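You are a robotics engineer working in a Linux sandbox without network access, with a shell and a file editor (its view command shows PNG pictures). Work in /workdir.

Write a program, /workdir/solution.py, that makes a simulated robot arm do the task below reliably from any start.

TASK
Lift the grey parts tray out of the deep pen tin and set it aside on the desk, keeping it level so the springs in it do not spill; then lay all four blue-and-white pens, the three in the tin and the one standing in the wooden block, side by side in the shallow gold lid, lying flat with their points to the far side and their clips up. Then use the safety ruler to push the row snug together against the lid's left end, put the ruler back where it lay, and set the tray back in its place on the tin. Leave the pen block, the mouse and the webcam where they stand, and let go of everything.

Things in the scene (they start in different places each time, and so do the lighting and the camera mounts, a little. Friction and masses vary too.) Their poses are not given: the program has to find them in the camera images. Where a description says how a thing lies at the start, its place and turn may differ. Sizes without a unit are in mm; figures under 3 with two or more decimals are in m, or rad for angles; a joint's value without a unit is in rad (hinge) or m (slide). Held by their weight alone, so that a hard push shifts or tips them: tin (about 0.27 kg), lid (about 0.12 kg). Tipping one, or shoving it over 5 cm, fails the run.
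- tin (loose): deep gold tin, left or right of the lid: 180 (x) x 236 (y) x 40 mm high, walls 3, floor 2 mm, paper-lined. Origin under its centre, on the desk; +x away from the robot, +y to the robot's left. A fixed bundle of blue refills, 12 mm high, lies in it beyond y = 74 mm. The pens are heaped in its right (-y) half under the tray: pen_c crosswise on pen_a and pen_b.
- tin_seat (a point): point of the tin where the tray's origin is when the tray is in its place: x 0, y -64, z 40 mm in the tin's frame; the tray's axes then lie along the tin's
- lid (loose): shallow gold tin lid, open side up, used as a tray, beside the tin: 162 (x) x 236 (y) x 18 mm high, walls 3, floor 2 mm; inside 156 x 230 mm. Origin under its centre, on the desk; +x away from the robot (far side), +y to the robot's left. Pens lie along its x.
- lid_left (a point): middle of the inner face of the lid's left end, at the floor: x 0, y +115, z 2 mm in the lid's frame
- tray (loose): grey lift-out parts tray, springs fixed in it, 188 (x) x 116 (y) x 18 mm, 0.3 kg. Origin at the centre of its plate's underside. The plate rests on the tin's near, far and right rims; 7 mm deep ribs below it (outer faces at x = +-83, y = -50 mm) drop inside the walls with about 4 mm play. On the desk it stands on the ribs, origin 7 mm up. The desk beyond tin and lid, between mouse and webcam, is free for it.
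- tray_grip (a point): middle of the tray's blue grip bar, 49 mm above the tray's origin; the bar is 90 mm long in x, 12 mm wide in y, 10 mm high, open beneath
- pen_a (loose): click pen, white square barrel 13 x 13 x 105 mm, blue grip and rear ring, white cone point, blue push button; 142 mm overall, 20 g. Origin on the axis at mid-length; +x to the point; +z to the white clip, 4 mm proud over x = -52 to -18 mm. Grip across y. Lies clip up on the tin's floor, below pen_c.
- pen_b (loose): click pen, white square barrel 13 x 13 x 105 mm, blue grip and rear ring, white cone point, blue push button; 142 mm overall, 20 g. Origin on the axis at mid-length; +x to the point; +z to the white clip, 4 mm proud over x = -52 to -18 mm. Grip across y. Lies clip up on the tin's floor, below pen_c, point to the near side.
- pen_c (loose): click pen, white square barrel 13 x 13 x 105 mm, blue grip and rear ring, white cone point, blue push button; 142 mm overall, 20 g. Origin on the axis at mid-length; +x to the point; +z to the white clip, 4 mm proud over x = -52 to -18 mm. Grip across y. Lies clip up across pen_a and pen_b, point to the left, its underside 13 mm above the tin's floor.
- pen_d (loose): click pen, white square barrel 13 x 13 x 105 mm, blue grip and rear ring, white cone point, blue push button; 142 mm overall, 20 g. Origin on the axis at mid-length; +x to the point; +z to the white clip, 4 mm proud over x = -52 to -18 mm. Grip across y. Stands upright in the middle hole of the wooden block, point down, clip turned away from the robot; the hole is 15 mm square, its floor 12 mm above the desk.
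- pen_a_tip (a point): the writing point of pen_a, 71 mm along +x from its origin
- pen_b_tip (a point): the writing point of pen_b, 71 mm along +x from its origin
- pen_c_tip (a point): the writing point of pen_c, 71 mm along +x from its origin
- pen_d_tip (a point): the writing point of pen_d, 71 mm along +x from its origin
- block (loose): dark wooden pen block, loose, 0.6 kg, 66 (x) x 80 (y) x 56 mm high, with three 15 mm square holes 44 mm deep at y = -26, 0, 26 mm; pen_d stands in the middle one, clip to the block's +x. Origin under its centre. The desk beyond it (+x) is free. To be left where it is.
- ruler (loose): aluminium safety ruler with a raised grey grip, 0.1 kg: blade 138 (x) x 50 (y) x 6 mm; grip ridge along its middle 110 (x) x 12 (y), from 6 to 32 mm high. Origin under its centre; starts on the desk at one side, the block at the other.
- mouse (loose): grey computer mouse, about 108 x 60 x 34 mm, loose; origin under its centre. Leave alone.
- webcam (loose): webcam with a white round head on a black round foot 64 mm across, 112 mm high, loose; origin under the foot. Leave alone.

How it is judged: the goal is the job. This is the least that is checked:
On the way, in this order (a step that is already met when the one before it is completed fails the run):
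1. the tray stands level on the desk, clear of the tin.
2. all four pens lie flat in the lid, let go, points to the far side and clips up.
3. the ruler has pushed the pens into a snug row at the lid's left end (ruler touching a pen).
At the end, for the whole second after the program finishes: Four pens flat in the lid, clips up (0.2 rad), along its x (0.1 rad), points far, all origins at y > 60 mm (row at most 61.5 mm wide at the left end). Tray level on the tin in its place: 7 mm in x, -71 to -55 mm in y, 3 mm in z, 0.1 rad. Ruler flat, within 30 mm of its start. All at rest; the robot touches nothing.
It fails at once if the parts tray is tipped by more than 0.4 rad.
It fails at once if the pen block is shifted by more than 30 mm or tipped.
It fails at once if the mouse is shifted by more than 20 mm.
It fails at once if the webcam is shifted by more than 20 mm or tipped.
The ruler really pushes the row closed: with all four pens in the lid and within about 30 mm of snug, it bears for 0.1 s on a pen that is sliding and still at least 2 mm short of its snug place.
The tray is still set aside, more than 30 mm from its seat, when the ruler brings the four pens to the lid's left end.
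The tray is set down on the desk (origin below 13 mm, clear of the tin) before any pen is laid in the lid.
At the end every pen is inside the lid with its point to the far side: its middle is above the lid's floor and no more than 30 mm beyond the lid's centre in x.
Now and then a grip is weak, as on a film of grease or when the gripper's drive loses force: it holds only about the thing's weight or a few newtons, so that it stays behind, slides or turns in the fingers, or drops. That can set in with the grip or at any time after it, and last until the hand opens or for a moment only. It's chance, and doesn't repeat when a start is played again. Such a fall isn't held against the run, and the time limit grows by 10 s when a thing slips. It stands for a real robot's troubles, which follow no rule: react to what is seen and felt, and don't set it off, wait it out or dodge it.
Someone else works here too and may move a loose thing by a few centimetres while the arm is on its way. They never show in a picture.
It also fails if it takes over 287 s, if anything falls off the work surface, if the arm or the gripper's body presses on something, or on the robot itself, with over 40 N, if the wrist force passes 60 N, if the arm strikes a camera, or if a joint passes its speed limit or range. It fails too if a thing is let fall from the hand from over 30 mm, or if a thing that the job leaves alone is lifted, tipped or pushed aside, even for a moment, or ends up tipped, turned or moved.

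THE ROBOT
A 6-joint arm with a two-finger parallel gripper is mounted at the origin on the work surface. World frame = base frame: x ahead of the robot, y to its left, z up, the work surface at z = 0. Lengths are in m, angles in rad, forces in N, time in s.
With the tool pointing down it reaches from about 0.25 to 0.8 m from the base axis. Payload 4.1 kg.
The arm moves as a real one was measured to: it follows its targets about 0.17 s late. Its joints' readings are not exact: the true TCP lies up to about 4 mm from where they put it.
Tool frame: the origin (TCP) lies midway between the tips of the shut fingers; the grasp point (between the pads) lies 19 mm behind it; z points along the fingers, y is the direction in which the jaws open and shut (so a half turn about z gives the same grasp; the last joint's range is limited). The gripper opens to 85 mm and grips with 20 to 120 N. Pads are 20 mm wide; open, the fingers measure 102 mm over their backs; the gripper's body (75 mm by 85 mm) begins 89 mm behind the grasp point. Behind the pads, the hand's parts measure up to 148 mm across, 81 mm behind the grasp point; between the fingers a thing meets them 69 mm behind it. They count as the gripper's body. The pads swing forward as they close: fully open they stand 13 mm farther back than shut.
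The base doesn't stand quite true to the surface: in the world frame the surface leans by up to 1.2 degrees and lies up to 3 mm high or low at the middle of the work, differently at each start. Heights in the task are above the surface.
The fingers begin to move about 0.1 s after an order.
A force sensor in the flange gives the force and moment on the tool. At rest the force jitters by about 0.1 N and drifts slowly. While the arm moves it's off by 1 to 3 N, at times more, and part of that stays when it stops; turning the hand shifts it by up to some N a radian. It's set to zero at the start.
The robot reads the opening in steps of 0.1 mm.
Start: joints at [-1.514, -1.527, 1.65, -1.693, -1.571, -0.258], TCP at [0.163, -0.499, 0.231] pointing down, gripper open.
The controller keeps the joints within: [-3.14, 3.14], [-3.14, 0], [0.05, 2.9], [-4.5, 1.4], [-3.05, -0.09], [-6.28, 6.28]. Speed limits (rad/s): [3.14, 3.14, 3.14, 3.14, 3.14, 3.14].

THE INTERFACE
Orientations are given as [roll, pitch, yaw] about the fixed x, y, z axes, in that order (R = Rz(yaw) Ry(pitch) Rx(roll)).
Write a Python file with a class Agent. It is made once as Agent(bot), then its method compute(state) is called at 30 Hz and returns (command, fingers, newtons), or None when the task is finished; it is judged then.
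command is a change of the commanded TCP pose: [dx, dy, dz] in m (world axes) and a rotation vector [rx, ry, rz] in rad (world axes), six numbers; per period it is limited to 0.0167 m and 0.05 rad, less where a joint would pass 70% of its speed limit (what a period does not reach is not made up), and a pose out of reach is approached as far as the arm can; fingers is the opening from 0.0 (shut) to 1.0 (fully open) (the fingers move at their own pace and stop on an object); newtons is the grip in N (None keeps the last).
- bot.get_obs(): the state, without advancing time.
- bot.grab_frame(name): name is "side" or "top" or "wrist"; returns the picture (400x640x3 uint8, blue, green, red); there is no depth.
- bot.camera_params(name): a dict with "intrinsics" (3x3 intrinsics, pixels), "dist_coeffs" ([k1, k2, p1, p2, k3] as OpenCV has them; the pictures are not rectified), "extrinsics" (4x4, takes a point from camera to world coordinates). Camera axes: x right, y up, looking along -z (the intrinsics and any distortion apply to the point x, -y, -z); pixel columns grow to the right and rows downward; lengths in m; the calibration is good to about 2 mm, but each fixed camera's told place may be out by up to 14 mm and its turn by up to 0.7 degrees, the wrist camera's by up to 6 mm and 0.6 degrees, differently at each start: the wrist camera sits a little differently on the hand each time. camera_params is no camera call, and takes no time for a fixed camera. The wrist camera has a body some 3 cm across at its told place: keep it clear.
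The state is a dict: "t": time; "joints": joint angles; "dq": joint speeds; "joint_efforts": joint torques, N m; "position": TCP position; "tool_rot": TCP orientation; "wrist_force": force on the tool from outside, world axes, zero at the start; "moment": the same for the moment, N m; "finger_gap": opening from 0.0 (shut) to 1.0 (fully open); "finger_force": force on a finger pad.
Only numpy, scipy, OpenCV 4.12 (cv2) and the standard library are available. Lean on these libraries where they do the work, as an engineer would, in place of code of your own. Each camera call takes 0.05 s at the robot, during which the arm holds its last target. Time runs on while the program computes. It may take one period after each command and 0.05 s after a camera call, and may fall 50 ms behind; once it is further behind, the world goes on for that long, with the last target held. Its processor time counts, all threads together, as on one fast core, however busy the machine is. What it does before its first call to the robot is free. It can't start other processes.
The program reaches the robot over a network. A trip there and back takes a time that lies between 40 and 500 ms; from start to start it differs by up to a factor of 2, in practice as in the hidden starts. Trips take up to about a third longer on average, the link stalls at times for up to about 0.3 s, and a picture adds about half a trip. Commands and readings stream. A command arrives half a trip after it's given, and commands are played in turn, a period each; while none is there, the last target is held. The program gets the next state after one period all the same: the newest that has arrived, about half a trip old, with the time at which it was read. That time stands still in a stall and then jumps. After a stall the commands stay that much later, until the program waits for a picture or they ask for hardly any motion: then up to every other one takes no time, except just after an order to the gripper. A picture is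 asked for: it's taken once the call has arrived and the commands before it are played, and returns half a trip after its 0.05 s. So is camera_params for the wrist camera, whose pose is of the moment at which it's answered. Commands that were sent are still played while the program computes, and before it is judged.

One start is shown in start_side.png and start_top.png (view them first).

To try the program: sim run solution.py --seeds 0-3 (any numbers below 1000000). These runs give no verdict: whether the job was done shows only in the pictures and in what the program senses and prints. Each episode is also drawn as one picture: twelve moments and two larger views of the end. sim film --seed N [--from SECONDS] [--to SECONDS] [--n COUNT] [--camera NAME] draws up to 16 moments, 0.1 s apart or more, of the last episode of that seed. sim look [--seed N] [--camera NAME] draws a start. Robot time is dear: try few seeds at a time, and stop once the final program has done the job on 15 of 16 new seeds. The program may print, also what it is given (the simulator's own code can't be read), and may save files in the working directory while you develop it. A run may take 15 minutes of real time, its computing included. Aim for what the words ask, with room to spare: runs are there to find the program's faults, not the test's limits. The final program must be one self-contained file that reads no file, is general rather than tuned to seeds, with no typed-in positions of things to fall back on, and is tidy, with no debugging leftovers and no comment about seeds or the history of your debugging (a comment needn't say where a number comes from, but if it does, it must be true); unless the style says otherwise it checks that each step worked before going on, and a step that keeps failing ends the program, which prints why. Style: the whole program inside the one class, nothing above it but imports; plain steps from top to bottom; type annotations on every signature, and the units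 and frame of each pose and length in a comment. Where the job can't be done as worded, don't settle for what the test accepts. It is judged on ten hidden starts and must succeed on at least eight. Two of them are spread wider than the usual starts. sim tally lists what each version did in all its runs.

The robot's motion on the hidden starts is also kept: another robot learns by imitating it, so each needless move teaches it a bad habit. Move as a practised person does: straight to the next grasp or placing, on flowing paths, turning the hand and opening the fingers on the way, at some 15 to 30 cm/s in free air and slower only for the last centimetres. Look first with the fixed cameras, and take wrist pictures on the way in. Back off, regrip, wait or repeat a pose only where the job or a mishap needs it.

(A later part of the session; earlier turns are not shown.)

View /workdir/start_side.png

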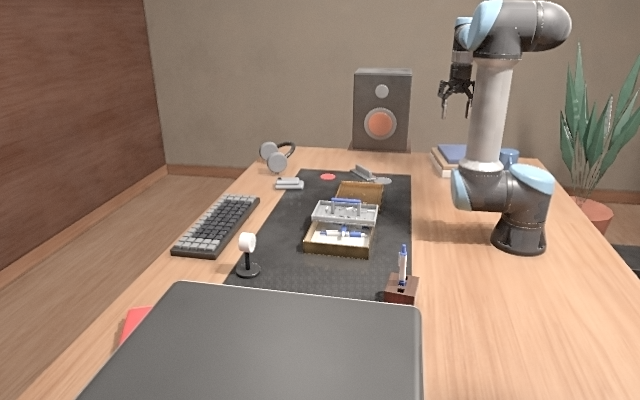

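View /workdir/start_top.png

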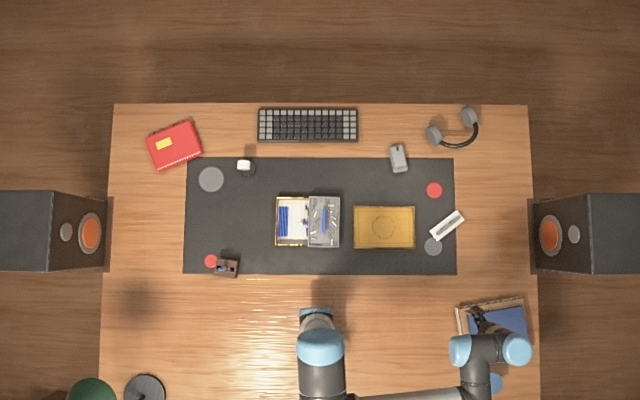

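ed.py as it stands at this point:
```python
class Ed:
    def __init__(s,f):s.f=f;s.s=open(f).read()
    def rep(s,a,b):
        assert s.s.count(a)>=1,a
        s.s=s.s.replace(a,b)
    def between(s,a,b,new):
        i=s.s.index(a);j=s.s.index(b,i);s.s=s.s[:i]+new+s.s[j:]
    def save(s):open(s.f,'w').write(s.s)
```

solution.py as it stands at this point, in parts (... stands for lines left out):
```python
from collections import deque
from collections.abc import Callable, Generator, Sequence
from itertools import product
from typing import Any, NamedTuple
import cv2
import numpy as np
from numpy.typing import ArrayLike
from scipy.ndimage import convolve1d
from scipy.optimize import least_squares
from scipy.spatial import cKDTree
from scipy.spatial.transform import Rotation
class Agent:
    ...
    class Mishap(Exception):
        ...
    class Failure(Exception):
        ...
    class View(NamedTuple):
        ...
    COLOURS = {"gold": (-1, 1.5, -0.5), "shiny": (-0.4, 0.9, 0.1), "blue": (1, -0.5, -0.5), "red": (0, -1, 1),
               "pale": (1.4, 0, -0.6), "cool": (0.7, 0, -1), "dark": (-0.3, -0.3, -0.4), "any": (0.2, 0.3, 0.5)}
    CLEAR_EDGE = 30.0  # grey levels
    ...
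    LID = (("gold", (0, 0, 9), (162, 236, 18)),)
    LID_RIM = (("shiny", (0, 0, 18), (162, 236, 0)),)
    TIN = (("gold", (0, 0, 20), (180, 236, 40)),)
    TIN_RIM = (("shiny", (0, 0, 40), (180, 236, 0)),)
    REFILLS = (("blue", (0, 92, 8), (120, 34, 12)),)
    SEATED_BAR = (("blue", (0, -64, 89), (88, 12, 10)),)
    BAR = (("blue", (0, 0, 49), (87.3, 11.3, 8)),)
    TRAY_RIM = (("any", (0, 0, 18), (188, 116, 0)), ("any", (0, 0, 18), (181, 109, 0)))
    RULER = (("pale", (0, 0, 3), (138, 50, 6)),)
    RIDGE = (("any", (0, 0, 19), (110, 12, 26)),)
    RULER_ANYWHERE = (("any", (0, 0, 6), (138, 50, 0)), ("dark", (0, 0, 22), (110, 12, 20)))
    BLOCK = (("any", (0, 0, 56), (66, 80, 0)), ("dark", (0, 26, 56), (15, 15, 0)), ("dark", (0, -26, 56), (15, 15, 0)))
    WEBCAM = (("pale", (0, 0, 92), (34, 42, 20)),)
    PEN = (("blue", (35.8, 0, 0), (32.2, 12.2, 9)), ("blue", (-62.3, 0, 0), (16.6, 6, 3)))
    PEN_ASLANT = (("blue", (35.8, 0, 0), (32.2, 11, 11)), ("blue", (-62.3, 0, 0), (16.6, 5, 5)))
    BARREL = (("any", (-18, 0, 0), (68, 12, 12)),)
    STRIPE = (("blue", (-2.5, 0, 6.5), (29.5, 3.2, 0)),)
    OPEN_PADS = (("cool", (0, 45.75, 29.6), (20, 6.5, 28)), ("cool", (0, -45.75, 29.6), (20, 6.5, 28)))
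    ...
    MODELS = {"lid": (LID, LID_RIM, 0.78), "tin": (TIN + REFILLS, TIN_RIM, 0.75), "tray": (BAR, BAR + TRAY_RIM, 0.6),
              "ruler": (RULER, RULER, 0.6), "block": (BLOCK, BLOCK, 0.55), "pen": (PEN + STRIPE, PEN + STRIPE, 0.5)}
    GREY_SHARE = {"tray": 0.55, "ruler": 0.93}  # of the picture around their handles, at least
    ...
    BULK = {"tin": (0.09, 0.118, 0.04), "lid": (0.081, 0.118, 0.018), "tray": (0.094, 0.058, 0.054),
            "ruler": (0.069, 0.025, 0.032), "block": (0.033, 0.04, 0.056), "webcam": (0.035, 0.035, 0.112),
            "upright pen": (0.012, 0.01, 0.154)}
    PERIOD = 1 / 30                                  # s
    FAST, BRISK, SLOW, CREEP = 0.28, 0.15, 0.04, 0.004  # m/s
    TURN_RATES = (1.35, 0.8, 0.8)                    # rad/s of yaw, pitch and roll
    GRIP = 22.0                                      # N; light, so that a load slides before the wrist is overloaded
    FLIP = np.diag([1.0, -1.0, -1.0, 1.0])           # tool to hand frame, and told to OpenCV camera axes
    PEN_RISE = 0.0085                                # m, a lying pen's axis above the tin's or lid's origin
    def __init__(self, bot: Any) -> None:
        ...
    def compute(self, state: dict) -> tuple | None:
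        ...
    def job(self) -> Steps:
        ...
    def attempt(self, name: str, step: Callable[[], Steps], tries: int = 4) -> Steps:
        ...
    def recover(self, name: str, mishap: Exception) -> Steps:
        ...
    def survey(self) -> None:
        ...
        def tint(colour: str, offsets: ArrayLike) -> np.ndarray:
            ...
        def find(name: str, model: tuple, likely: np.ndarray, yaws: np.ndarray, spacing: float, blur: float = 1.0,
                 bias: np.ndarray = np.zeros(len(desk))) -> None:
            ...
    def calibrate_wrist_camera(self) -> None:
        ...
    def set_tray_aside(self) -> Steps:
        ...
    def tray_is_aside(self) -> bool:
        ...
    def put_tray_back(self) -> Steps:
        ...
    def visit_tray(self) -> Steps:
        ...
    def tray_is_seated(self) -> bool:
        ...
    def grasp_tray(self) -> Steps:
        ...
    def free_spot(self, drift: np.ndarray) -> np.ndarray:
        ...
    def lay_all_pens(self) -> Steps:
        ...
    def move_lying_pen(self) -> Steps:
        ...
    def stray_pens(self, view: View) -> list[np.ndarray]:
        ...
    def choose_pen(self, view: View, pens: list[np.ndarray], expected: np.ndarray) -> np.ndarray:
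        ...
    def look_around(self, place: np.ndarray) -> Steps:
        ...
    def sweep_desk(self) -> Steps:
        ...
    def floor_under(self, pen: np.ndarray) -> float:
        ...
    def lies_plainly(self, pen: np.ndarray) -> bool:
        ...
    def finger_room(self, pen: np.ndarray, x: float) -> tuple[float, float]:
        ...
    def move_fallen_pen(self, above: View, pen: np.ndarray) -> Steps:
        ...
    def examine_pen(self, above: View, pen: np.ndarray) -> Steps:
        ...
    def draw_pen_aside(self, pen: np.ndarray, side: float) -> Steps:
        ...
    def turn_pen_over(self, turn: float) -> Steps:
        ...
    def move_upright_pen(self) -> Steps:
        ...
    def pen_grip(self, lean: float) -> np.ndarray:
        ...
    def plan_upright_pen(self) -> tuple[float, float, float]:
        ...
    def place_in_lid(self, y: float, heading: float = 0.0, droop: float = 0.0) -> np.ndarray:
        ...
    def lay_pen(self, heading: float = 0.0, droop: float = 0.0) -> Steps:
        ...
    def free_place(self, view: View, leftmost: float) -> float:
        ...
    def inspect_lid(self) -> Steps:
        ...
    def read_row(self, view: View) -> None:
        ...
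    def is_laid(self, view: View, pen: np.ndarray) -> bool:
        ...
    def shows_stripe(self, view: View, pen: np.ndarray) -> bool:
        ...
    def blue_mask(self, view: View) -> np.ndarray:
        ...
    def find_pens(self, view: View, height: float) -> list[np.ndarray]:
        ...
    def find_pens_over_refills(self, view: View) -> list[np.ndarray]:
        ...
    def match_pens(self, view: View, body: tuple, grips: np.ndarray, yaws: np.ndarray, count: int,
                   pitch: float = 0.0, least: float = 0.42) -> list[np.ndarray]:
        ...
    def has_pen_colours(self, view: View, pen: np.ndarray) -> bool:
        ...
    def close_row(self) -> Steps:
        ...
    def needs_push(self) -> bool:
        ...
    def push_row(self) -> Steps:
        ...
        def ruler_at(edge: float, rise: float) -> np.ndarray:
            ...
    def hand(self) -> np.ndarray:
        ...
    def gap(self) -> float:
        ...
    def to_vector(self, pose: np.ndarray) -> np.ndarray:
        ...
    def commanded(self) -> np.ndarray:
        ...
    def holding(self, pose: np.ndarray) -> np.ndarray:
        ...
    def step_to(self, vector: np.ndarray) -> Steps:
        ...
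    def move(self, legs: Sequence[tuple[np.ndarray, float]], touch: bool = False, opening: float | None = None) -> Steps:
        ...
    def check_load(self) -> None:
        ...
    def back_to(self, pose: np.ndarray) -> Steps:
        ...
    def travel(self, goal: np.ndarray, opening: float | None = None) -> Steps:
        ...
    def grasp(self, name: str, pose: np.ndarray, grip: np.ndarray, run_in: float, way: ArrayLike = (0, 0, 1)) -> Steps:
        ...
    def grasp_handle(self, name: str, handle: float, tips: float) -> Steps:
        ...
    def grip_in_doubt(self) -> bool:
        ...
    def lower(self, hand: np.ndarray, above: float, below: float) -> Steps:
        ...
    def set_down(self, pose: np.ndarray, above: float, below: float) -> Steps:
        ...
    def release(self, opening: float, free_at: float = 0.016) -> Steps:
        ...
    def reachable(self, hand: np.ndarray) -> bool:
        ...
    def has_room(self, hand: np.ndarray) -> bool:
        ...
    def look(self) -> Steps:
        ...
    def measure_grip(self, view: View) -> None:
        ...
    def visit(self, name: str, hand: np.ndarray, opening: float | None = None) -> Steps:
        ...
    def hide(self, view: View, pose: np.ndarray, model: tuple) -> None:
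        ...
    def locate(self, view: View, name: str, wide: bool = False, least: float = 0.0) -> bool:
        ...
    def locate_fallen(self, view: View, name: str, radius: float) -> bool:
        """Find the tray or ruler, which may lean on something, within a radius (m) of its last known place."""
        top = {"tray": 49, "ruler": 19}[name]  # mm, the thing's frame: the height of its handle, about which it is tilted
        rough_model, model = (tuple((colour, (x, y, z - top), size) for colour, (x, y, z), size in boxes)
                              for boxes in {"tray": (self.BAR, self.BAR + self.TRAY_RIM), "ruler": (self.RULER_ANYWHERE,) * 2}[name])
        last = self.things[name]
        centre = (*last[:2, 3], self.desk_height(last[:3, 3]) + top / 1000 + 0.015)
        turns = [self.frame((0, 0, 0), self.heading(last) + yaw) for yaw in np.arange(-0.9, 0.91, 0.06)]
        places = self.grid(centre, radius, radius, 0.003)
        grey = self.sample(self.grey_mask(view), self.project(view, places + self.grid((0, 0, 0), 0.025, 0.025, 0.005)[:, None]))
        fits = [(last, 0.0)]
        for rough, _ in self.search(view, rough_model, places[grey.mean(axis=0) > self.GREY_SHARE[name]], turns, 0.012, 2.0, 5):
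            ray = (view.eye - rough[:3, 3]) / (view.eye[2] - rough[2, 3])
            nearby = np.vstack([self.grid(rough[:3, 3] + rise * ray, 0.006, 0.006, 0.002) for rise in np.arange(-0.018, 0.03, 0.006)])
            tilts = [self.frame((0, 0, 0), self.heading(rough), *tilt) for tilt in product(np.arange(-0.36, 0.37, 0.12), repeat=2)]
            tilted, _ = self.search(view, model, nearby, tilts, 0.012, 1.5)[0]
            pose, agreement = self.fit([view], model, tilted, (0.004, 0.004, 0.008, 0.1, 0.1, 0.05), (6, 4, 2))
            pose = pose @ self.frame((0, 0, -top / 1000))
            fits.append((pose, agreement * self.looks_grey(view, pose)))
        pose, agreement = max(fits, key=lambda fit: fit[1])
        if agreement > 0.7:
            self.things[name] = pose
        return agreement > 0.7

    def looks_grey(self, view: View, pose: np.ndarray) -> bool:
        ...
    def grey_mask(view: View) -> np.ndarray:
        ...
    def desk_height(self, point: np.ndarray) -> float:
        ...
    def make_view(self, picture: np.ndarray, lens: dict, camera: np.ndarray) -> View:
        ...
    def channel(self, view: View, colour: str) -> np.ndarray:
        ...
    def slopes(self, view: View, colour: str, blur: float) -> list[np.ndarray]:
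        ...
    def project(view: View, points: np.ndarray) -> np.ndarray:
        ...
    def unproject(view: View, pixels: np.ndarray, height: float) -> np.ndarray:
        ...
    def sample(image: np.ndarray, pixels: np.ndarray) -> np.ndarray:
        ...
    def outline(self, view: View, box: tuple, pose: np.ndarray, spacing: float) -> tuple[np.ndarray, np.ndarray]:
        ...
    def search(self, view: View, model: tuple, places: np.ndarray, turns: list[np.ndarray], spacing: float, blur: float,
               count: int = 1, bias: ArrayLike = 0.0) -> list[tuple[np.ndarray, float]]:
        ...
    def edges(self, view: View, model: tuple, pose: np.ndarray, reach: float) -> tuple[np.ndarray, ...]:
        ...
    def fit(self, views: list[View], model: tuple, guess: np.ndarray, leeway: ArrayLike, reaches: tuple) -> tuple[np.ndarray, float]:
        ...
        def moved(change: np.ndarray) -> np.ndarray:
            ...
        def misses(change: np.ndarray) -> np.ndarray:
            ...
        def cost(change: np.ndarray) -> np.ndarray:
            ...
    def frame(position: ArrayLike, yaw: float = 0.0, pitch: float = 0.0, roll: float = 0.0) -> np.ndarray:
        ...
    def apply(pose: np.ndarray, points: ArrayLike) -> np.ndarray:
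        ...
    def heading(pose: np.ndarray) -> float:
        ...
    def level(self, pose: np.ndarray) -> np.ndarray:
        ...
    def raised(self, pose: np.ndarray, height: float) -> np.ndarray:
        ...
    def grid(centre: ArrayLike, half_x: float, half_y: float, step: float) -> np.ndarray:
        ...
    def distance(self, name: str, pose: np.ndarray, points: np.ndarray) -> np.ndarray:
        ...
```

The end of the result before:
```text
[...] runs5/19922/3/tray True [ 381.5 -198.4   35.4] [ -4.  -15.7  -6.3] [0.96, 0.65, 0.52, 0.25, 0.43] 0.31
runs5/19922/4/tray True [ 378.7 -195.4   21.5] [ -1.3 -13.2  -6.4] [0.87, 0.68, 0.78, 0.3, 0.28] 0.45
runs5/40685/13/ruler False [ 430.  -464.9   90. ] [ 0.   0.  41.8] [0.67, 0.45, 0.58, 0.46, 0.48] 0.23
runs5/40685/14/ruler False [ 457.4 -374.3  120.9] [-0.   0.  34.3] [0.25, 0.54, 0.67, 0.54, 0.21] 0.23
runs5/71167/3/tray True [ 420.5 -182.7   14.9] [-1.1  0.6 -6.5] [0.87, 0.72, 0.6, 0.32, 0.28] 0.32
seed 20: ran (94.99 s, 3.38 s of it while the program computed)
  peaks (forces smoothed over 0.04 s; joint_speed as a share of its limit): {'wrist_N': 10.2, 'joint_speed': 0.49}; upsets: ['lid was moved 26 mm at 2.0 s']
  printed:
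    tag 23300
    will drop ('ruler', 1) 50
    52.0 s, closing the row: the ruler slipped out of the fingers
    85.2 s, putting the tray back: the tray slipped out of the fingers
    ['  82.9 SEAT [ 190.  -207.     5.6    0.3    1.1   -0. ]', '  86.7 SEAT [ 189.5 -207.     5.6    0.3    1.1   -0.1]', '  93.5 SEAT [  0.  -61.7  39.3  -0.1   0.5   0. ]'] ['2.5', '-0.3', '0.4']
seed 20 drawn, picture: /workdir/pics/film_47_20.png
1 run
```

```bash
cd /workdir && grep -A60 "MISHAP.*ruler slipped" runs/23300.log | grep -v match_pens| cut -c1-120 | head -48; python3 - <<'E'
from ed import Ed
e=Ed('solution.py')
e.rep('''            fits.append((pose, agreement * self.looks_grey(view, pose)))''','''            possible = pose[2, 2] > 0.9 and -0.008 < pose[2, 3] - self.desk_height(pose[:3, 3]) < 0.055
            fits.append((pose, agreement * (possible and self.looks_grey(view, pose))))''')
e.save()
E
awk 'length>130' solution.py | wc -l; awk 'length>120' solution.py | wc -l; wc -l solution.py; python3 -m pyflakes solution.py
```

```text
  52.0 MISHAP closing the row the ruler slipped out of the fingers
  52.0 RELEASE [425.7 -69.2  79.9   0.    0.  -13.3]
  54.0 LOOK 14 [388.9  32.4 115.7   0.   -0.  -21.2] gap 30.0
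  54.0    fit locate_fallen ruler [493.7  40.5  67.3 -20.3  -3.7 -27.2] 0.54
  54.0    fit locate_fallen ruler [485.7 -25.   56.5   0.1   7.   -0.4] 0.27
  54.0    fit locate_fallen ruler [471.8  53.2  60.7 -19.2 -21.5 -30.4] 0.42
  54.0    fit locate_fallen ruler [503.   26.8  42.   30.5   3.  -26.3] 0.51
  54.0    fit locate_fallen ruler [471.5 -41.4  62.1  10.9 -11.8  25. ] 0.14
  54.0    locate ruler [416.8  21.5  25.7   0.    0.  -21.2] False -4.8/0.20 1.0/0.27 9.6/0.47 56.5/0.27 42.0/0.51
  54.0 cpu 0.3
  55.4 LOOK 15 [388.9  32.5 215.6   0.   -0.  -21.2] gap 30.0
  55.4    fit locate_fallen ruler [521.   36.   58.6 -24.   -2.  -26.3] 0.64
  55.4    fit locate_fallen ruler [539.6  44.8 -15.2 -24.1   2.4 -25.9] 0.88
  55.4    fit locate_fallen ruler [555.1  63.3  42.5  21.   11.1 -23.8] 0.29
  55.4    fit locate_fallen ruler [485.7  46.6  84.7 -23.1 -22.3 -30.3] 0.59
  55.4    fit locate_fallen ruler [506.2 -28.4  56.7   6.8   6.3  -0.3] 0.24
  55.4    locate ruler [535.5  38.2 -32.5 -24.1   2.4 -25.9] True -4.1/0.47 -2.2/0.40 13.4/0.47 -15.2/0.88 84.7/0.59
  55.4 cpu 0.67
  57.6 LOOK 16 [508.4  51.2  57.7  -0.    0.  -25.9] gap 30.0
  57.6    fit locate_fallen ruler [518.1  33.2  32.3   3.   -8.  -27.4] 0.76
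  57.6    fit locate_fallen ruler [531.1  39.2  16.6  12.5  -7.7 -26.7] 0.65
  57.6    fit locate_fallen ruler [556.4   9.2  50.4  18.5  -0.3 -27. ] 0.58
  57.6    fit locate_fallen ruler [556.5  66.   25.6  19.1  24.8 -24.9] 0.31
  57.6    fit locate_fallen ruler [552.4  33.8  61.1   7.5  13.4 -26.2] 0.42
  57.6    locate ruler [520.9  32.9  13.6   3.   -8.  -27.4] True 5.5/0.49 9.2/0.56 10.9/0.54 16.6/0.65 25.6/0.31
  57.6 cpu 0.32
  62.3 GRASP ruler [518.7  32.9  27.4  -0.   -8.  -27.4] 9.8 25
  64.7    inhand [ -2.6   1.8 -14.    0.    0.    0.1] 0.55 was [  0.  -0. -14.   0.   0.  -0.]
  64.7    inhand [ -3.    0.3 -28.7  -0.    6.4  -0.2] 1.0 was [ -1.8   1.8 -25.4  -0.    8.6   0.1]
  64.7 LOOK 17 [ 449.1 -284.8   88.4    0.    -0.     5.4] gap 9.8
  64.7    locate lid [ 475.3 -241.6    5.    -0.9   -0.9    5.5] True 5.0/1.00 5.0/1.00 5.0/1.00
  64.7 ROW [90.9 64.1 36.6  9.5] 0
  73.1    inhand [ -3.    0.6 -24.3  -0.1   6.4  -0.3] 0.69 was [ -3.    0.3 -24.3  -0.    6.4  -0.2]
  73.1    inhand [ -2.9   0.3 -30.5  -0.1   2.1  -0.4] 0.92 was [ -1.    0.5 -40.6  -0.1  -7.9  -0.3]
  73.1 LOOK 18 [ 444.1 -228.    99.4    0.    -6.4    5.7] gap 9.8
  73.1    locate lid [ 475.  -241.3    5.    -0.5   -0.8    5.5] True 5.0/1.00 5.1/1.00 5.0/1.00
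  73.1 ROW [109.5  96.4  83.5  70.4] 0
  76.3    inhand [ -2.7  -0.3 -30.5  -0.    2.1  -0.2] 0.79 was [ -2.9   0.3 -30.5  -0.1   2.1  -0.4]
  76.3    inhand [ -2.7  -0.1 -24.5  -0.1   7.2  -0.3] 1.0 was [ -1.7  -0.3 -23.7  -0.    4.9  -0.2]
  76.3 LOOK 19 [378.7 372.9  65.8   0.   -2.1 -51.6] gap 9.8
  79.2 RELEASE [377.9 375.2  19.5   0.   -7.2 -51.6]
  79.5 SETDOWN dz -0.3
  82.9 LOOK 20 [ 661.4 -167.6  123.3    0.    -0.     0.2] gap 36.0
  82.9    locate tray [ 696.6 -167.7   13.5   -0.2   -0.3    0.2] True 13.5/0.99 13.5/0.99 13.5/0.99
  82.9 SEAT [ 190.  -207.     5.6    0.3    1.1   -0. ]
  84.5 GRASP tray [ 696.3 -167.5   45.5    0.     0.     0.2] 10.5 24
  85.2 MISHAP putting the tray back the tray slipped out of the fingers
  85.2 RELEASE [ 679.7 -156.2  104.9    0.     0.     0.2]
17
54
1195 solution.py
```

```bash
cd /workdir && awk 'length>120 {print NR": "$0}' solution.py
```

```bash
cd /workdir && sed -n 210,520p solution.py
```

```text
163:             matches = self.search(view, model, desk[likely], [self.frame((0, 0, 0), yaw) for yaw in yaws], spacing, blur,
183:         # The block's outline can be faint, so its colours count too: dark brown all round, with the blue pen in the middle.
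189:                     - 3 * np.maximum(redness.max(axis=0) - 0.3, 0) - np.maximum(light.max(axis=0) / np.percentile(light, 70) - 0.85, 0))
190:         find("block", self.BLOCK, beside & other_side & (likeness > 0.2), np.arange(-0.9, 0.91, 0.1), 0.015, bias=likeness)
193:         find("webcam", self.WEBCAM, (ahead > 0.08) & (np.hypot(*desk.T[:2]) < 0.9) & (tint("pale", [(0, 0, 0.1)])[0] > 80), np.arange(0, np.pi, 0.4), 0.015, bias=white)
319:                     if "upright pen" not in self.things or self.distance("block", self.things["block"], fallen[:3, 3]) > 0:
361:         chosen = min(on_top or near, key=lambda pen: np.linalg.norm(pen[:2, [0, 3]] * (0.03, 1) - expected[:2, [0, 3]] * (0.03, 1)))
363:         self.loose_pens = sorted((pen for pen in pens if pen is not chosen), key=lambda pen: abs(self.heading(pen))) + unseen
366:         resting = min((0.0065, 0.0195), key=lambda height: abs(height + 0.002 - rise))  # m: on the floor, or on other pens
369:         return self.fit([view], self.PEN, self.raised(chosen, max(0.0, 0.002 - rise)), (0.003, 0.003, 0, 0, 0, 0.03), (3, 2))[0]
396:         """Whether a pen lies level, on a floor or crosswise on the heap in the tin, so that one view gives its height."""
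415:         room = np.maximum(np.abs(ahead) - 0.0105, np.abs(left) - np.interp(up, (0.025, 0.055, 0.07), (0.0165, 0.022, 0.04)))
422:         x = max(np.arange(-0.007, 0.022, 0.0035), key=lambda x: min(self.finger_room(pen, x)[0], 0.006) - 0.05 * abs(x))  # m, pen frame
432:         """Add a view from one side; returns the pen's pose and the way (1, -1 or 0) to roll it about its x for the clip."""
446:         pen, agreement = self.fit([above, aslant], self.PEN_ASLANT + self.BARREL, rough, (0.004, 0.003, 0.004, 0, 0.05, 0.05), (8, 4, 2))
455:         """Press the shut fingertips on a pen and draw it to its left (side 1) or right (-1), to make room for a grasp."""
537:             yield from self.move([(self.raised(hand, 0.035), self.BRISK), (self.raised(hand, 0.007), self.BRISK), (hand, self.SLOW)])
578:         """Whether the stripe in front of the clip shows on the pose's +z face, as a line darker and bluer than its sides."""
580:         light, blue = (np.median(self.sample(self.channel(view, colour), self.project(view, self.apply(pen, lines))), axis=1)
595:         depth = cv2.distanceTransform(cv2.morphologyEx(self.blue_mask(rest), cv2.MORPH_CLOSE, np.ones((3, 3))), cv2.DIST_L2, 3)
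616:         pens = [pen for rise, pitch in ((0.047, -0.3), (0.047, 0), (0.022, -0.1))  # m and rad: on the rim, or on the refills
623:         """Poses of up to count pens with their grips among some places (m, world), whose outlines agree at least so well."""
626:         for rough, _ in self.search(view, about_grip, grips, [self.frame((0, 0, 0), yaw, pitch) for yaw in yaws], 0.008, 1.5, count):
672:             """Hand pose with the ruler's left edge at y = edge and its underside at rise over the floor (m, lid frame)."""
706:         yaw = min((y for y in yaw + 2 * np.pi * np.arange(-1, 2) if abs(y) < 4.2), key=lambda y: abs(y - self.target[3]))
723:     def move(self, legs: Sequence[tuple[np.ndarray, float]], touch: bool = False, opening: float | None = None) -> Steps:
732:             times.append(times[-1] + max(np.linalg.norm(change[:3]) / speed, np.linalg.norm(change[3:] / self.TURN_RATES), 1e-3))
744:             if moment > 0.3 and np.linalg.norm(np.maximum(self.forces[-1] - self.forces[0], (-np.inf, -np.inf, 0))) > 18:
774:         radius, hang = {None: (0.05, 0.0), "pen": (0.085, 0.008), "ruler": (0.085, 0.015), "tray": (0.11, 0.04)}[self.load]  # m
794:         """Grip a thing at a pose so that it lies at grip (hand frame), the last run_in (m) straight along a way (world).
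823:         """Grip the tray or ruler; handle and tips are the heights (m, its frame) of its handle's middle and of the TCP."""
836:         return (yield from self.move([(self.raised(hand, above + 0.025), self.BRISK), (self.raised(hand, above + 0.007), self.BRISK),
837:                                       (self.raised(hand, above), self.SLOW), (self.raised(hand, -below), self.CREEP)], touch=True))
869:         slope = np.arccos((span ** 2 + forearm ** 2 - upper_arm ** 2) / (2 * span * forearm)) - np.arctan2(height - shoulder, out)
874:         sections = ((0.015, 0.045, 0.07), (0.02, 0.07, 0.1), (0.038, 0.043, 0.108), (0.04, 0.043, 0.17), (0.06, 0.06, 0.3))  # m, hand frame
877:             np.any((self.distance(name, pose, points) < 0.02) & (points[:, 2] < pose[2, 3] + self.BULK[name][2] + 0.008))
896:             self.hide(view, hand, (("", (0, side * (inner + 4), 33), (22, 10, 66)), ("", (0, side * (inner + 10), 75), (20, 20, 40)),
897:                                    ("", (-5, side * (inner + 22), 93), (32, 44, 36)), ("", (-20, side * 40, 105), (46, 80, 20))))
908:             turns = [self.frame(-pose[:3, 3]) @ pose @ self.frame((0, 0, 0), 0, pitch) for pitch in np.arange(-0.6, 0.61, 0.05)]
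915:         cover = {"pen": ((0, 0, 0), (146, 18, 18)), "ruler": ((0, 0, 3), (142, 54, 6)), "tray": ((0, 0, 9), (192, 122, 18))}
956:             rough, _ = self.fit([view], rough_model[:1 if name == "tin" else None], rough, (0.005, 0.005, 0.006, 0, 0, 0.05), (9, 4))
970:         top = {"tray": 49, "ruler": 19}[name]  # mm, the thing's frame: the height of its handle, about which it is tilted
972:                               for boxes in {"tray": (self.BAR, self.BAR + self.TRAY_RIM), "ruler": (self.RULER_ANYWHERE,) * 2}[name])
977:         grey = self.sample(self.grey_mask(view), self.project(view, places + self.grid((0, 0, 0), 0.025, 0.025, 0.005)[:, None]))
979:         for rough, _ in self.search(view, rough_model, places[grey.mean(axis=0) > self.GREY_SHARE[name]], turns, 0.012, 2.0, 5):
981:             nearby = np.vstack([self.grid(rough[:3, 3] + rise * ray, 0.006, 0.006, 0.002) for rise in np.arange(-0.018, 0.03, 0.006)])
982:             tilts = [self.frame((0, 0, 0), self.heading(rough), *tilt) for tilt in product(np.arange(-0.36, 0.37, 0.12), repeat=2)]
1013:         slope = np.linalg.solve(spread[:, :2].T @ spread[:, :2] + 0.01 * np.eye(2), spread[:, :2].T @ spread[:, 2] + 0.01 * seen_slope)
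1040:             view.cache[colour, blur] = [cv2.Sobel(smooth, cv2.CV_32F, i, 1 - i, scale=scale) * view.free for i in (1, 0)]
1062:         """Points spacing (m) apart on a box's silhouette (m, the thing's frame), and their outward normals in the picture."""
1083:         """The best distinct poses of a model among places (m, world) and turns, with their edge scores (0 to 1) plus bias."""
1099:                 score += 0.4 * (1 - cv2.remap(view.free, u, v, cv2.INTER_NEAREST)).sum(axis=0)  # hidden points are neutral
1111:         """The model's visible outline points (m, its frame), and normal, pixel and strength of an edge within reach (pixels)."""
1129:     def fit(self, views: list[View], model: tuple, guess: np.ndarray, leeway: ArrayLike, reaches: tuple) -> tuple[np.ndarray, float]:
```

```text
        told = np.linalg.inv(self.hand()) @ np.asarray(self.lens["extrinsics"]) @ self.FLIP
        view = self.make_view(self.bot.grab_frame("wrist"), self.lens, told)
        shifts = np.vstack([self.grid((0, 0, z), 0.01, 0.01, 0.0007) for z in np.arange(-0.009, 0.01, 0.003)])
        rough, _ = self.search(view, self.OPEN_PADS, shifts, [np.eye(4)], 0.003, 1.0)[0]
        seen, agreement = self.fit([view], self.OPEN_PADS, rough, (0.004, 0.004, 0.004, 0.001, 0.001, 0.003), (4, 2, 2))
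        if agreement < 0.25:
            raise self.Failure("the wrist camera does not show the finger pads")
        self.mount = np.linalg.inv(seen) @ told

    # ------------------------------------------------------------------ the tray

    def set_tray_aside(self) -> Steps:
        if not self.load:
            yield from self.visit_tray()
            if self.tray_is_aside():
                return
            self.tray_spot = self.free_spot(self.things["tin"][:3, 3] - self.tin_from_above)
            yield from self.grasp_tray()
        yield from self.travel(self.holding(self.raised(self.tray_spot, 0.04)))
        yield from self.look()
        yield from self.set_down(self.tray_spot, 0.0045, 0.008)
        self.levels["tray"] = self.apply(self.things["tray"], (0, 0, -0.007))

    def tray_is_aside(self) -> bool:
        tray = self.things["tray"]
        footprint = self.apply(tray, self.grid((0, 0, 0), 0.094, 0.058, 0.02))
        return (all(self.distance(name, self.things[name], footprint).min() > 0.012 for name in ("tin", "lid"))
                and tray[2, 3] < self.desk_height(tray[:3, 3]) + 0.015)

    def put_tray_back(self) -> Steps:
        if not self.load:
            yield from self.visit_tray()
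            if self.tray_is_seated():
                return
            yield from self.grasp_tray()
        seat = self.frame((0, -0.062, 0.04))  # m, tin frame: the seat, with the right rib clear of the wall
        yield from self.visit("tin", self.holding(self.frame((-0.02, 0, 0.035)) @ seat))
        yield from self.set_down(self.level(self.things["tin"] @ seat), 0.001, 0.006)
        yield from self.visit_tray()
        if not self.tray_is_seated():
            raise self.Mishap("the tray is not in its seat")

    def visit_tray(self) -> Steps:
        """Stop above the tray's bar and measure the tray, and the tin if it is underneath."""
        view = yield from self.visit("tray", self.frame((-0.035, 0, 0.11)), 0.036)
        if self.distance("tin", self.things["tin"], self.things["tray"][:3, 3]) < 0.05:
            self.levels.setdefault("tin", self.apply(self.things["tray"], (0, 0.064, -0.04)))
            self.hide(view, self.things["tray"], (("", (0, 0, 9), (190, 122, 18)),))
            if not self.locate(view, "tin"):
                raise self.Mishap("the tin is not to be seen under the tray")

    def tray_is_seated(self) -> bool:
        placed = np.linalg.inv(self.things["tin"]) @ self.things["tray"]
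        x, y, z = placed[:3, 3] - (0, -0.063, 0.039)
        return abs(x) < 0.006 and abs(y) < 0.006 and abs(z) < 0.004 and abs(self.heading(placed)) < 0.07

    def grasp_tray(self) -> Steps:
        yield from self.grasp_handle("tray", 0.049, 0.032)
        self.lift = self.things["tin"][2, 3] + 0.105

    def free_spot(self, drift: np.ndarray) -> np.ndarray:
        """Pose for the tray on bare desk near the tin.

        drift (m, world) is how far the tin stands from where the top camera saw it. Either that camera is
        off or the tin was moved, so the clutter is avoided both as seen and shifted along.
        """
        tray, lid = self.level(self.things["tray"]), self.things["lid"]
        spots = self.apply(tray, self.grid((0, 0, 0), 0.36, 0.24, 0.012))
        reach = np.hypot(*spots.T[:2])
        spots = spots[(reach > 0.28) & (reach < 0.76) & (spots[:, 0] > 0.2)]
        rim = self.grid((0, 0, 0), 0.094, 0.058, 0.0232) @ tray[:3, :3].T
        footprints = spots[:, None] + rim
        behind_lid = self.apply(lid, self.grid((-0.22, 0, 0), 0.14, 0.06, 0.02))  # room for the tilted hand
        taken = np.vstack([self.clutter, self.clutter + drift, behind_lid])[:, :2]
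        room = cKDTree(taken).query(footprints[..., :2], distance_upper_bound=0.06)[0].min(axis=1)
        room = np.minimum(room, 1.6 * self.distance("tin", self.things["tin"], footprints).min(axis=1))
        for name in ("lid", "ruler", "block", "webcam"):
            room = np.minimum(room, self.distance(name, self.things[name], footprints).min(axis=1))
        for name, share in product(("upright pen", "webcam"), (0.25, 0.5, 0.75)):
            passing = footprints + share * (tray[:3, 3] - spots[:, None])
            room = np.minimum(room, 0.01 + self.distance(name, self.things[name], passing).min(axis=1))
        beyond = spots[:, 0] > tray[0, 3] + 0.15
        best = np.argmax(np.minimum(room, 0.04) + 0.012 * beyond - 0.1 * np.linalg.norm(spots - tray[:3, 3], axis=1))
        if room[best] < 0.008:
            raise self.Failure("there is no room for the tray on the desk")
        return self.frame((*spots[best, :2], self.desk_height(spots[best]) + 0.007), self.heading(tray))

    # ------------------------------------------------------------------ the pens

    def lay_all_pens(self) -> Steps:
        """Bring pens to the lid until a picture shows four lying properly."""
        for _ in range(16):
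            try:
                if self.load:
                    yield from self.lay_pen()
                elif self.loose_pens:
                    yield from self.move_lying_pen()
                elif "upright pen" in self.things:
                    yield from self.move_upright_pen()
                else:
                    yield from self.inspect_lid()
                    if len(self.row) == 4:
                        return
                    if not self.loose_pens:
                        yield from self.sweep_desk()
            except self.Mishap as mishap:
                yield from self.recover("laying the pens", mishap)
                if "pen" in self.things and not self.load:
                    fallen = self.things.pop("pen")
                    if "upright pen" not in self.things or self.distance("block", self.things["block"], fallen[:3, 3]) > 0:
                        self.loose_pens.insert(0, fallen)
        raise self.Failure("the four pens could not be laid in the lid")

    def move_lying_pen(self) -> Steps:
        pen = self.loose_pens.pop(0)
        for _ in range(4):
            yield from self.travel(self.level(pen) @ self.frame((-0.035, 0, 0.075)), 0.024)
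            view = yield from self.look()
            pens = self.stray_pens(view)
            if not pens:
                pens = yield from self.look_around(pen[:3, 3])
                if not pens:
                    raise self.Mishap("no loose pen is to be seen here")
                pen = min(pens, key=lambda other: np.linalg.norm(other[:2, 3] - pen[:2, 3]))
                continue
            expected, pen = pen, self.choose_pen(view, pens, pen)
            offset = np.linalg.inv(self.level(expected)) @ pen
            if np.hypot(*offset[:2, 3]) < 0.05 and abs(self.heading(offset)) < 0.6:
                break
        else:
            raise self.Mishap("the loose pen cannot be made out")
        if self.lies_plainly(pen) and self.shows_stripe(view, pen) and self.finger_room(pen, 0.0)[0] > 0.003:
            yield from self.grasp("pen", pen, self.pen_grip(0.0), 0.022)
            yield from self.lay_pen()
        else:
            yield from self.move_fallen_pen(view, pen)

    def stray_pens(self, view: View) -> list[np.ndarray]:
        """Poses of the pens in view that do not lie properly in the lid."""
        centre = self.unproject(view, np.array([[320, 200]]), 0.0)[0]
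        for name in ("tin", "lid"):
            if self.distance(name, self.things[name], centre) < 0.03:
                self.locate(view, name, least=0.95)
        self.pens_in_view = self.find_pens(view, self.desk_height(centre) + 0.012)
        central = [pen for pen in self.pens_in_view if np.linalg.norm(pen[:2, 3] - centre[:2]) < 0.55 * view.eye[2]]
        return [pen for pen in central if not self.is_laid(view, pen)] or self.find_pens_over_refills(view)

    def choose_pen(self, view: View, pens: list[np.ndarray], expected: np.ndarray) -> np.ndarray:
        """The pen to take next: one that lies on top, else the one expected. The others are noted for later."""
        near = [pen for pen in pens if np.linalg.norm(pen[:2, 3] - expected[:2, 3]) < 0.1] or pens
        on_top = [pen for pen in near if pen[2, 3] - self.floor_under(pen) > 0.016]
        chosen = min(on_top or near, key=lambda pen: np.linalg.norm(pen[:2, [0, 3]] * (0.03, 1) - expected[:2, [0, 3]] * (0.03, 1)))
        unseen = [old for old in self.loose_pens if all(np.linalg.norm(old[:2, 3] - pen[:2, 3]) > 0.05 for pen in pens)]
        self.loose_pens = sorted((pen for pen in pens if pen is not chosen), key=lambda pen: abs(self.heading(pen))) + unseen
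        self.pens_in_view = [pen for pen in self.pens_in_view if pen is not chosen]
        rise = chosen[2, 3] - self.floor_under(chosen)
        resting = min((0.0065, 0.0195), key=lambda height: abs(height + 0.002 - rise))  # m: on the floor, or on other pens
        if -0.0045 < rise - resting < 0.009:  # one view tends to put a pen too high
            chosen = self.raised(chosen, resting - rise)
        return self.fit([view], self.PEN, self.raised(chosen, max(0.0, 0.002 - rise)), (0.003, 0.003, 0, 0, 0, 0.03), (3, 2))[0]

    def look_around(self, place: np.ndarray) -> Steps:
        """The stray pens seen from high above a place (m, world)."""
        hand = self.frame((*place[:2], 0.21), self.target[3]) @ self.frame((-0.04, 0, 0))
        if not self.reachable(hand):
            return []
        yield from self.travel(hand)
        return self.stray_pens((yield from self.look()))

    def sweep_desk(self) -> Steps:
        """Look over the work area, piece by piece, until a missing pen turns up."""
        for ahead, name in product((0, 0.2, -0.16), ("tin", "block", "lid")):
            self.loose_pens = yield from self.look_around(self.things[name][:3, 3] + (ahead, 0, 0))
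            if self.loose_pens:
                return
        raise self.Failure("a pen is lost")

    def floor_under(self, pen: np.ndarray) -> float:
        """World height (m) of the tin's floor, the lid's floor or the desk, whichever is under the pen."""
        for name in ("tin", "lid"):
            if self.distance(name, self.things[name], pen[:3, 3]) == 0:
                x, y, _ = self.apply(np.linalg.inv(self.things[name]), pen[:3, 3])
                return self.apply(self.things[name], (x, y, 0.002))[2]
        return self.desk_height(pen[:3, 3])

    def lies_plainly(self, pen: np.ndarray) -> bool:
        """Whether a pen lies level, on a floor or crosswise on the heap in the tin, so that one view gives its height."""
        axis = self.apply(pen, self.grid((0, 0, 0), 0.066, 0, 0.011))
        in_tin, in_lid = (self.distance(name, self.things[name], axis) == 0 for name in ("tin", "lid"))
        on_heap = in_tin.all() and abs(pen[:3, 0] @ self.things["tin"][:3, 1]) > 0.8
        rise = pen[2, 3] - self.floor_under(pen)
        return bool(in_tin.all() == in_tin.any() and in_lid.all() == in_lid.any()
                    and (abs(rise - 0.0065) < 0.002 or on_heap and abs(rise - 0.0195) < 0.002))

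    def finger_room(self, pen: np.ndarray, x: float) -> tuple[float, float]:
        """Room (m) for the fingers at x (m, pen frame), and the side (1 left, -1 right) of what is nearest to them."""
        tops = []  # m, world: upper edges of the walls, of other things and of the pens that do not lie lower
        for name, pose in self.things.items():
            if name != "pen":
                length, width, height = self.BULK[name]
                top = self.grid((0, 0, height), length, width, 0.003)
                tops.append(self.apply(pose, top[np.max(np.abs(top[:, :2]) - (length, width), axis=1) > -0.0035]))
        tops += [self.apply(other, self.grid((0, 0, 0.02), 0.06, 0.0065, 0.004))
                 for other in self.pens_in_view if other[2, 3] < pen[2, 3] + 0.03 and other[2, 3] > pen[2, 3] - 0.007]
        ahead, left, up = self.apply(np.linalg.inv(pen @ self.frame((x, 0, -0.0042))), np.vstack(tops)).T
        room = np.maximum(np.abs(ahead) - 0.0105, np.abs(left) - np.interp(up, (0.025, 0.055, 0.07), (0.0165, 0.022, 0.04)))
        room[up < -0.0005] = 1.0
        return float(room.min()), float(np.sign(left[room.argmin()]))

    def move_fallen_pen(self, above: View, pen: np.ndarray) -> Steps:
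        """Take up a pen that may lean on something, lie against it or lie with its clip aside, as seen from above."""
        pen, turn = yield from self.examine_pen(above, pen)
        x = max(np.arange(-0.007, 0.022, 0.0035), key=lambda x: min(self.finger_room(pen, x)[0], 0.006) - 0.05 * abs(x))  # m, pen frame
        room, side = self.finger_room(pen, x)
        yield from self.travel(self.raised(pen @ self.frame((x, 0, 0)), 0.05), 0.02 if room > 0.001 else 0.0)
        if room > 0.001:
            yield from self.grasp("pen", pen, self.pen_grip(0.0) @ self.frame((-x, 0, 0)), 0.0)
            yield from self.turn_pen_over(turn) if turn else self.lay_pen()
        else:
            yield from self.draw_pen_aside(pen, -side)

    def examine_pen(self, above: View, pen: np.ndarray) -> Steps:
        """Add a view from one side; returns the pen's pose and the way (1, -1 or 0) to roll it about its x for the clip."""
        open_side = -self.finger_room(self.raised(pen, 0.008), 0.0)[1]
        for side, roll in product((open_side, -open_side), (0.7, 0.45)):
            hand = pen @ self.frame((0, 0, 0), 0, 0, -side * roll) @ self.frame((-0.045, 0, 0.095))
            if self.reachable(hand) and self.has_room(hand):
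                break
        else:
            raise self.Failure("the arm cannot look at the fallen pen from the side")
        yield from self.travel(hand)
        aslant = yield from self.look()
        ray = (above.eye - pen[:3, 3]) / (above.eye[2] - pen[2, 3])
        places = pen[:3, 3] + np.arange(-0.03, 0.02, 0.001)[:, None] * ray
        turns = [self.frame((0, 0, 0), self.heading(pen), pitch) for pitch in np.arange(-0.5, 0.51, 0.025)]
        rough, _ = self.search(aslant, self.PEN_ASLANT + self.BARREL, places, turns, 0.005, 1.5)[0]
        pen, agreement = self.fit([above, aslant], self.PEN_ASLANT + self.BARREL, rough, (0.004, 0.003, 0.004, 0, 0.05, 0.05), (8, 4, 2))
        if agreement < 0.4:
            self.things["pen"] = pen
            raise self.Mishap("the fallen pen cannot be made out")
        if self.shows_stripe(above, pen):
            return pen, 0
        return pen, side if self.shows_stripe(aslant, pen @ self.frame((0, 0, 0), 0, 0, -side * np.pi / 2)) else -side

    def draw_pen_aside(self, pen: np.ndarray, side: float) -> Steps:
        """Press the shut fingertips on a pen and draw it to its left (side 1) or right (-1), to make room for a grasp."""
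        self.things["pen"] = pen
        if not (yield from self.lower(pen @ self.frame((0, 0.003 * side, 0.0065)), 0.004, 0.003)):
            raise self.Mishap("the fingertips did not feel the pen")
        yield from self.move([(self.commanded() @ self.frame((0, 0.015 * side, -0.0003)), self.SLOW)])
        self.lift = self.target[2] + 0.03
        self.loose_pens.insert(0, self.things.pop("pen"))

    def turn_pen_over(self, turn: float) -> Steps:
        """Lay the gripped pen across a corner of the tin, rolled past its edge so that it settles a quarter turn on."""
        tin = self.things["tin"]
        for left, far in product((-1, 1), (1, -1)):
            inwards = np.arctan2(-left, -far)
            bridge = tin @ self.frame((0.0625 * far, 0.0905 * left, 0.049), inwards + turn * np.pi / 2)  # m, tin frame
            hand = self.holding(bridge @ self.frame((0, 0, 0), 0, 0, turn * 1.08))
            if self.reachable(hand) and self.has_room(self.raised(hand, 0.025)):
                break
        else:
            raise self.Failure("the arm reaches no corner of the tin to turn the pen over")
        yield from self.travel(self.raised(hand, 0.04))
        yield from self.lower(hand, 0.004, 0.002)
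        yield from self.release(0.034, 0.03)
        yield from self.move([(self.commanded() @ self.frame((0, 0, 0.04)), self.BRISK)])
        self.lift = self.target[2] + 0.02
        self.loose_pens.insert(0, self.level(bridge))
        del self.things["pen"]

    def move_upright_pen(self) -> Steps:
        lean, _, _ = self.plan_upright_pen()
        above = self.frame((0.03, 0, 0.175))  # m, block frame
        tilts = [tilt for tilt in np.arange(np.pi / 2 - lean, 0, -0.05)
                 if self.reachable(self.level(self.things["block"]) @ above @ self.frame((0, 0, 0), 0, tilt))]
        view = yield from self.visit("block", above @ self.frame((0, 0, 0), 0, max(tilts, default=0)), 0.03)
        block = self.things["upright pen"] = self.level(self.things["block"])
        pen = block @ self.frame((0, 0, 0.083), 0, np.pi / 2)
        if self.fit([view], self.PEN[1:] + self.STRIPE, pen, (0.002, 0.003, 0.003, 0, 0.04, 0.04), (8, 4, 2))[1] < 0.3:
            del self.things["upright pen"]
            self.things["pen"] = block @ self.frame((0, 0, 0.03))
            raise self.Mishap("the pen no longer stands in the block")
        lean, heading, droop = self.plan_upright_pen()
        yield from self.grasp("pen", pen, self.pen_grip(lean), 0.035, block[:3, :3] @ (0.45, 0, 0.9))
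        self.lift = self.target[2] + 0.07
        yield from self.lay_pen(heading, droop)

    def pen_grip(self, lean: float) -> np.ndarray:
        """Pose in the hand frame of a pen gripped in the middle by a hand that leans back so far (rad) along it."""
        corner = 0.0105 * np.sin(lean)  # m, how much lower than the TCP the leaning pads reach
        return np.linalg.inv(self.frame((0.005 * np.sin(lean), 0, corner - 0.0042), 0, -lean))

    def plan_upright_pen(self) -> tuple[float, float, float]:
        """Share the upright pen's quarter turn between the grasp and the laying, so that the arm reaches both.

        Returns the hand's lean on the pen, and the pen's heading and droop (lid frame) as it is laid, in rad.
        If the arm cannot lay it straight, it goes into the lid's free half aslant and is gripped again from above.
        """
        lifted = self.level(self.things["block"]) @ self.frame((0.005, 0, 0.155), 0, np.pi / 2)
        leans = sorted(np.radians(np.arange(20, 81, 4)), key=lambda lean: abs(lean - 0.7))
        for droop, heading, lean in product((0, 0.15, 0.3), (0, 0.85, -0.85), leans):
            from_pen = np.linalg.inv(self.pen_grip(lean))
            laying = self.place_in_lid(-0.048 if heading else 0.008, heading, droop) @ from_pen
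            if self.reachable(lifted @ from_pen) and self.reachable(laying) and self.has_room(laying):
                return lean, heading, droop
        raise self.Failure("the arm cannot reach both the upright pen and the lid")

    def place_in_lid(self, y: float, heading: float = 0.0, droop: float = 0.0) -> np.ndarray:
        """Pose of a pen about to be let go at y (m, lid frame), 1.5 mm above the floor."""
```

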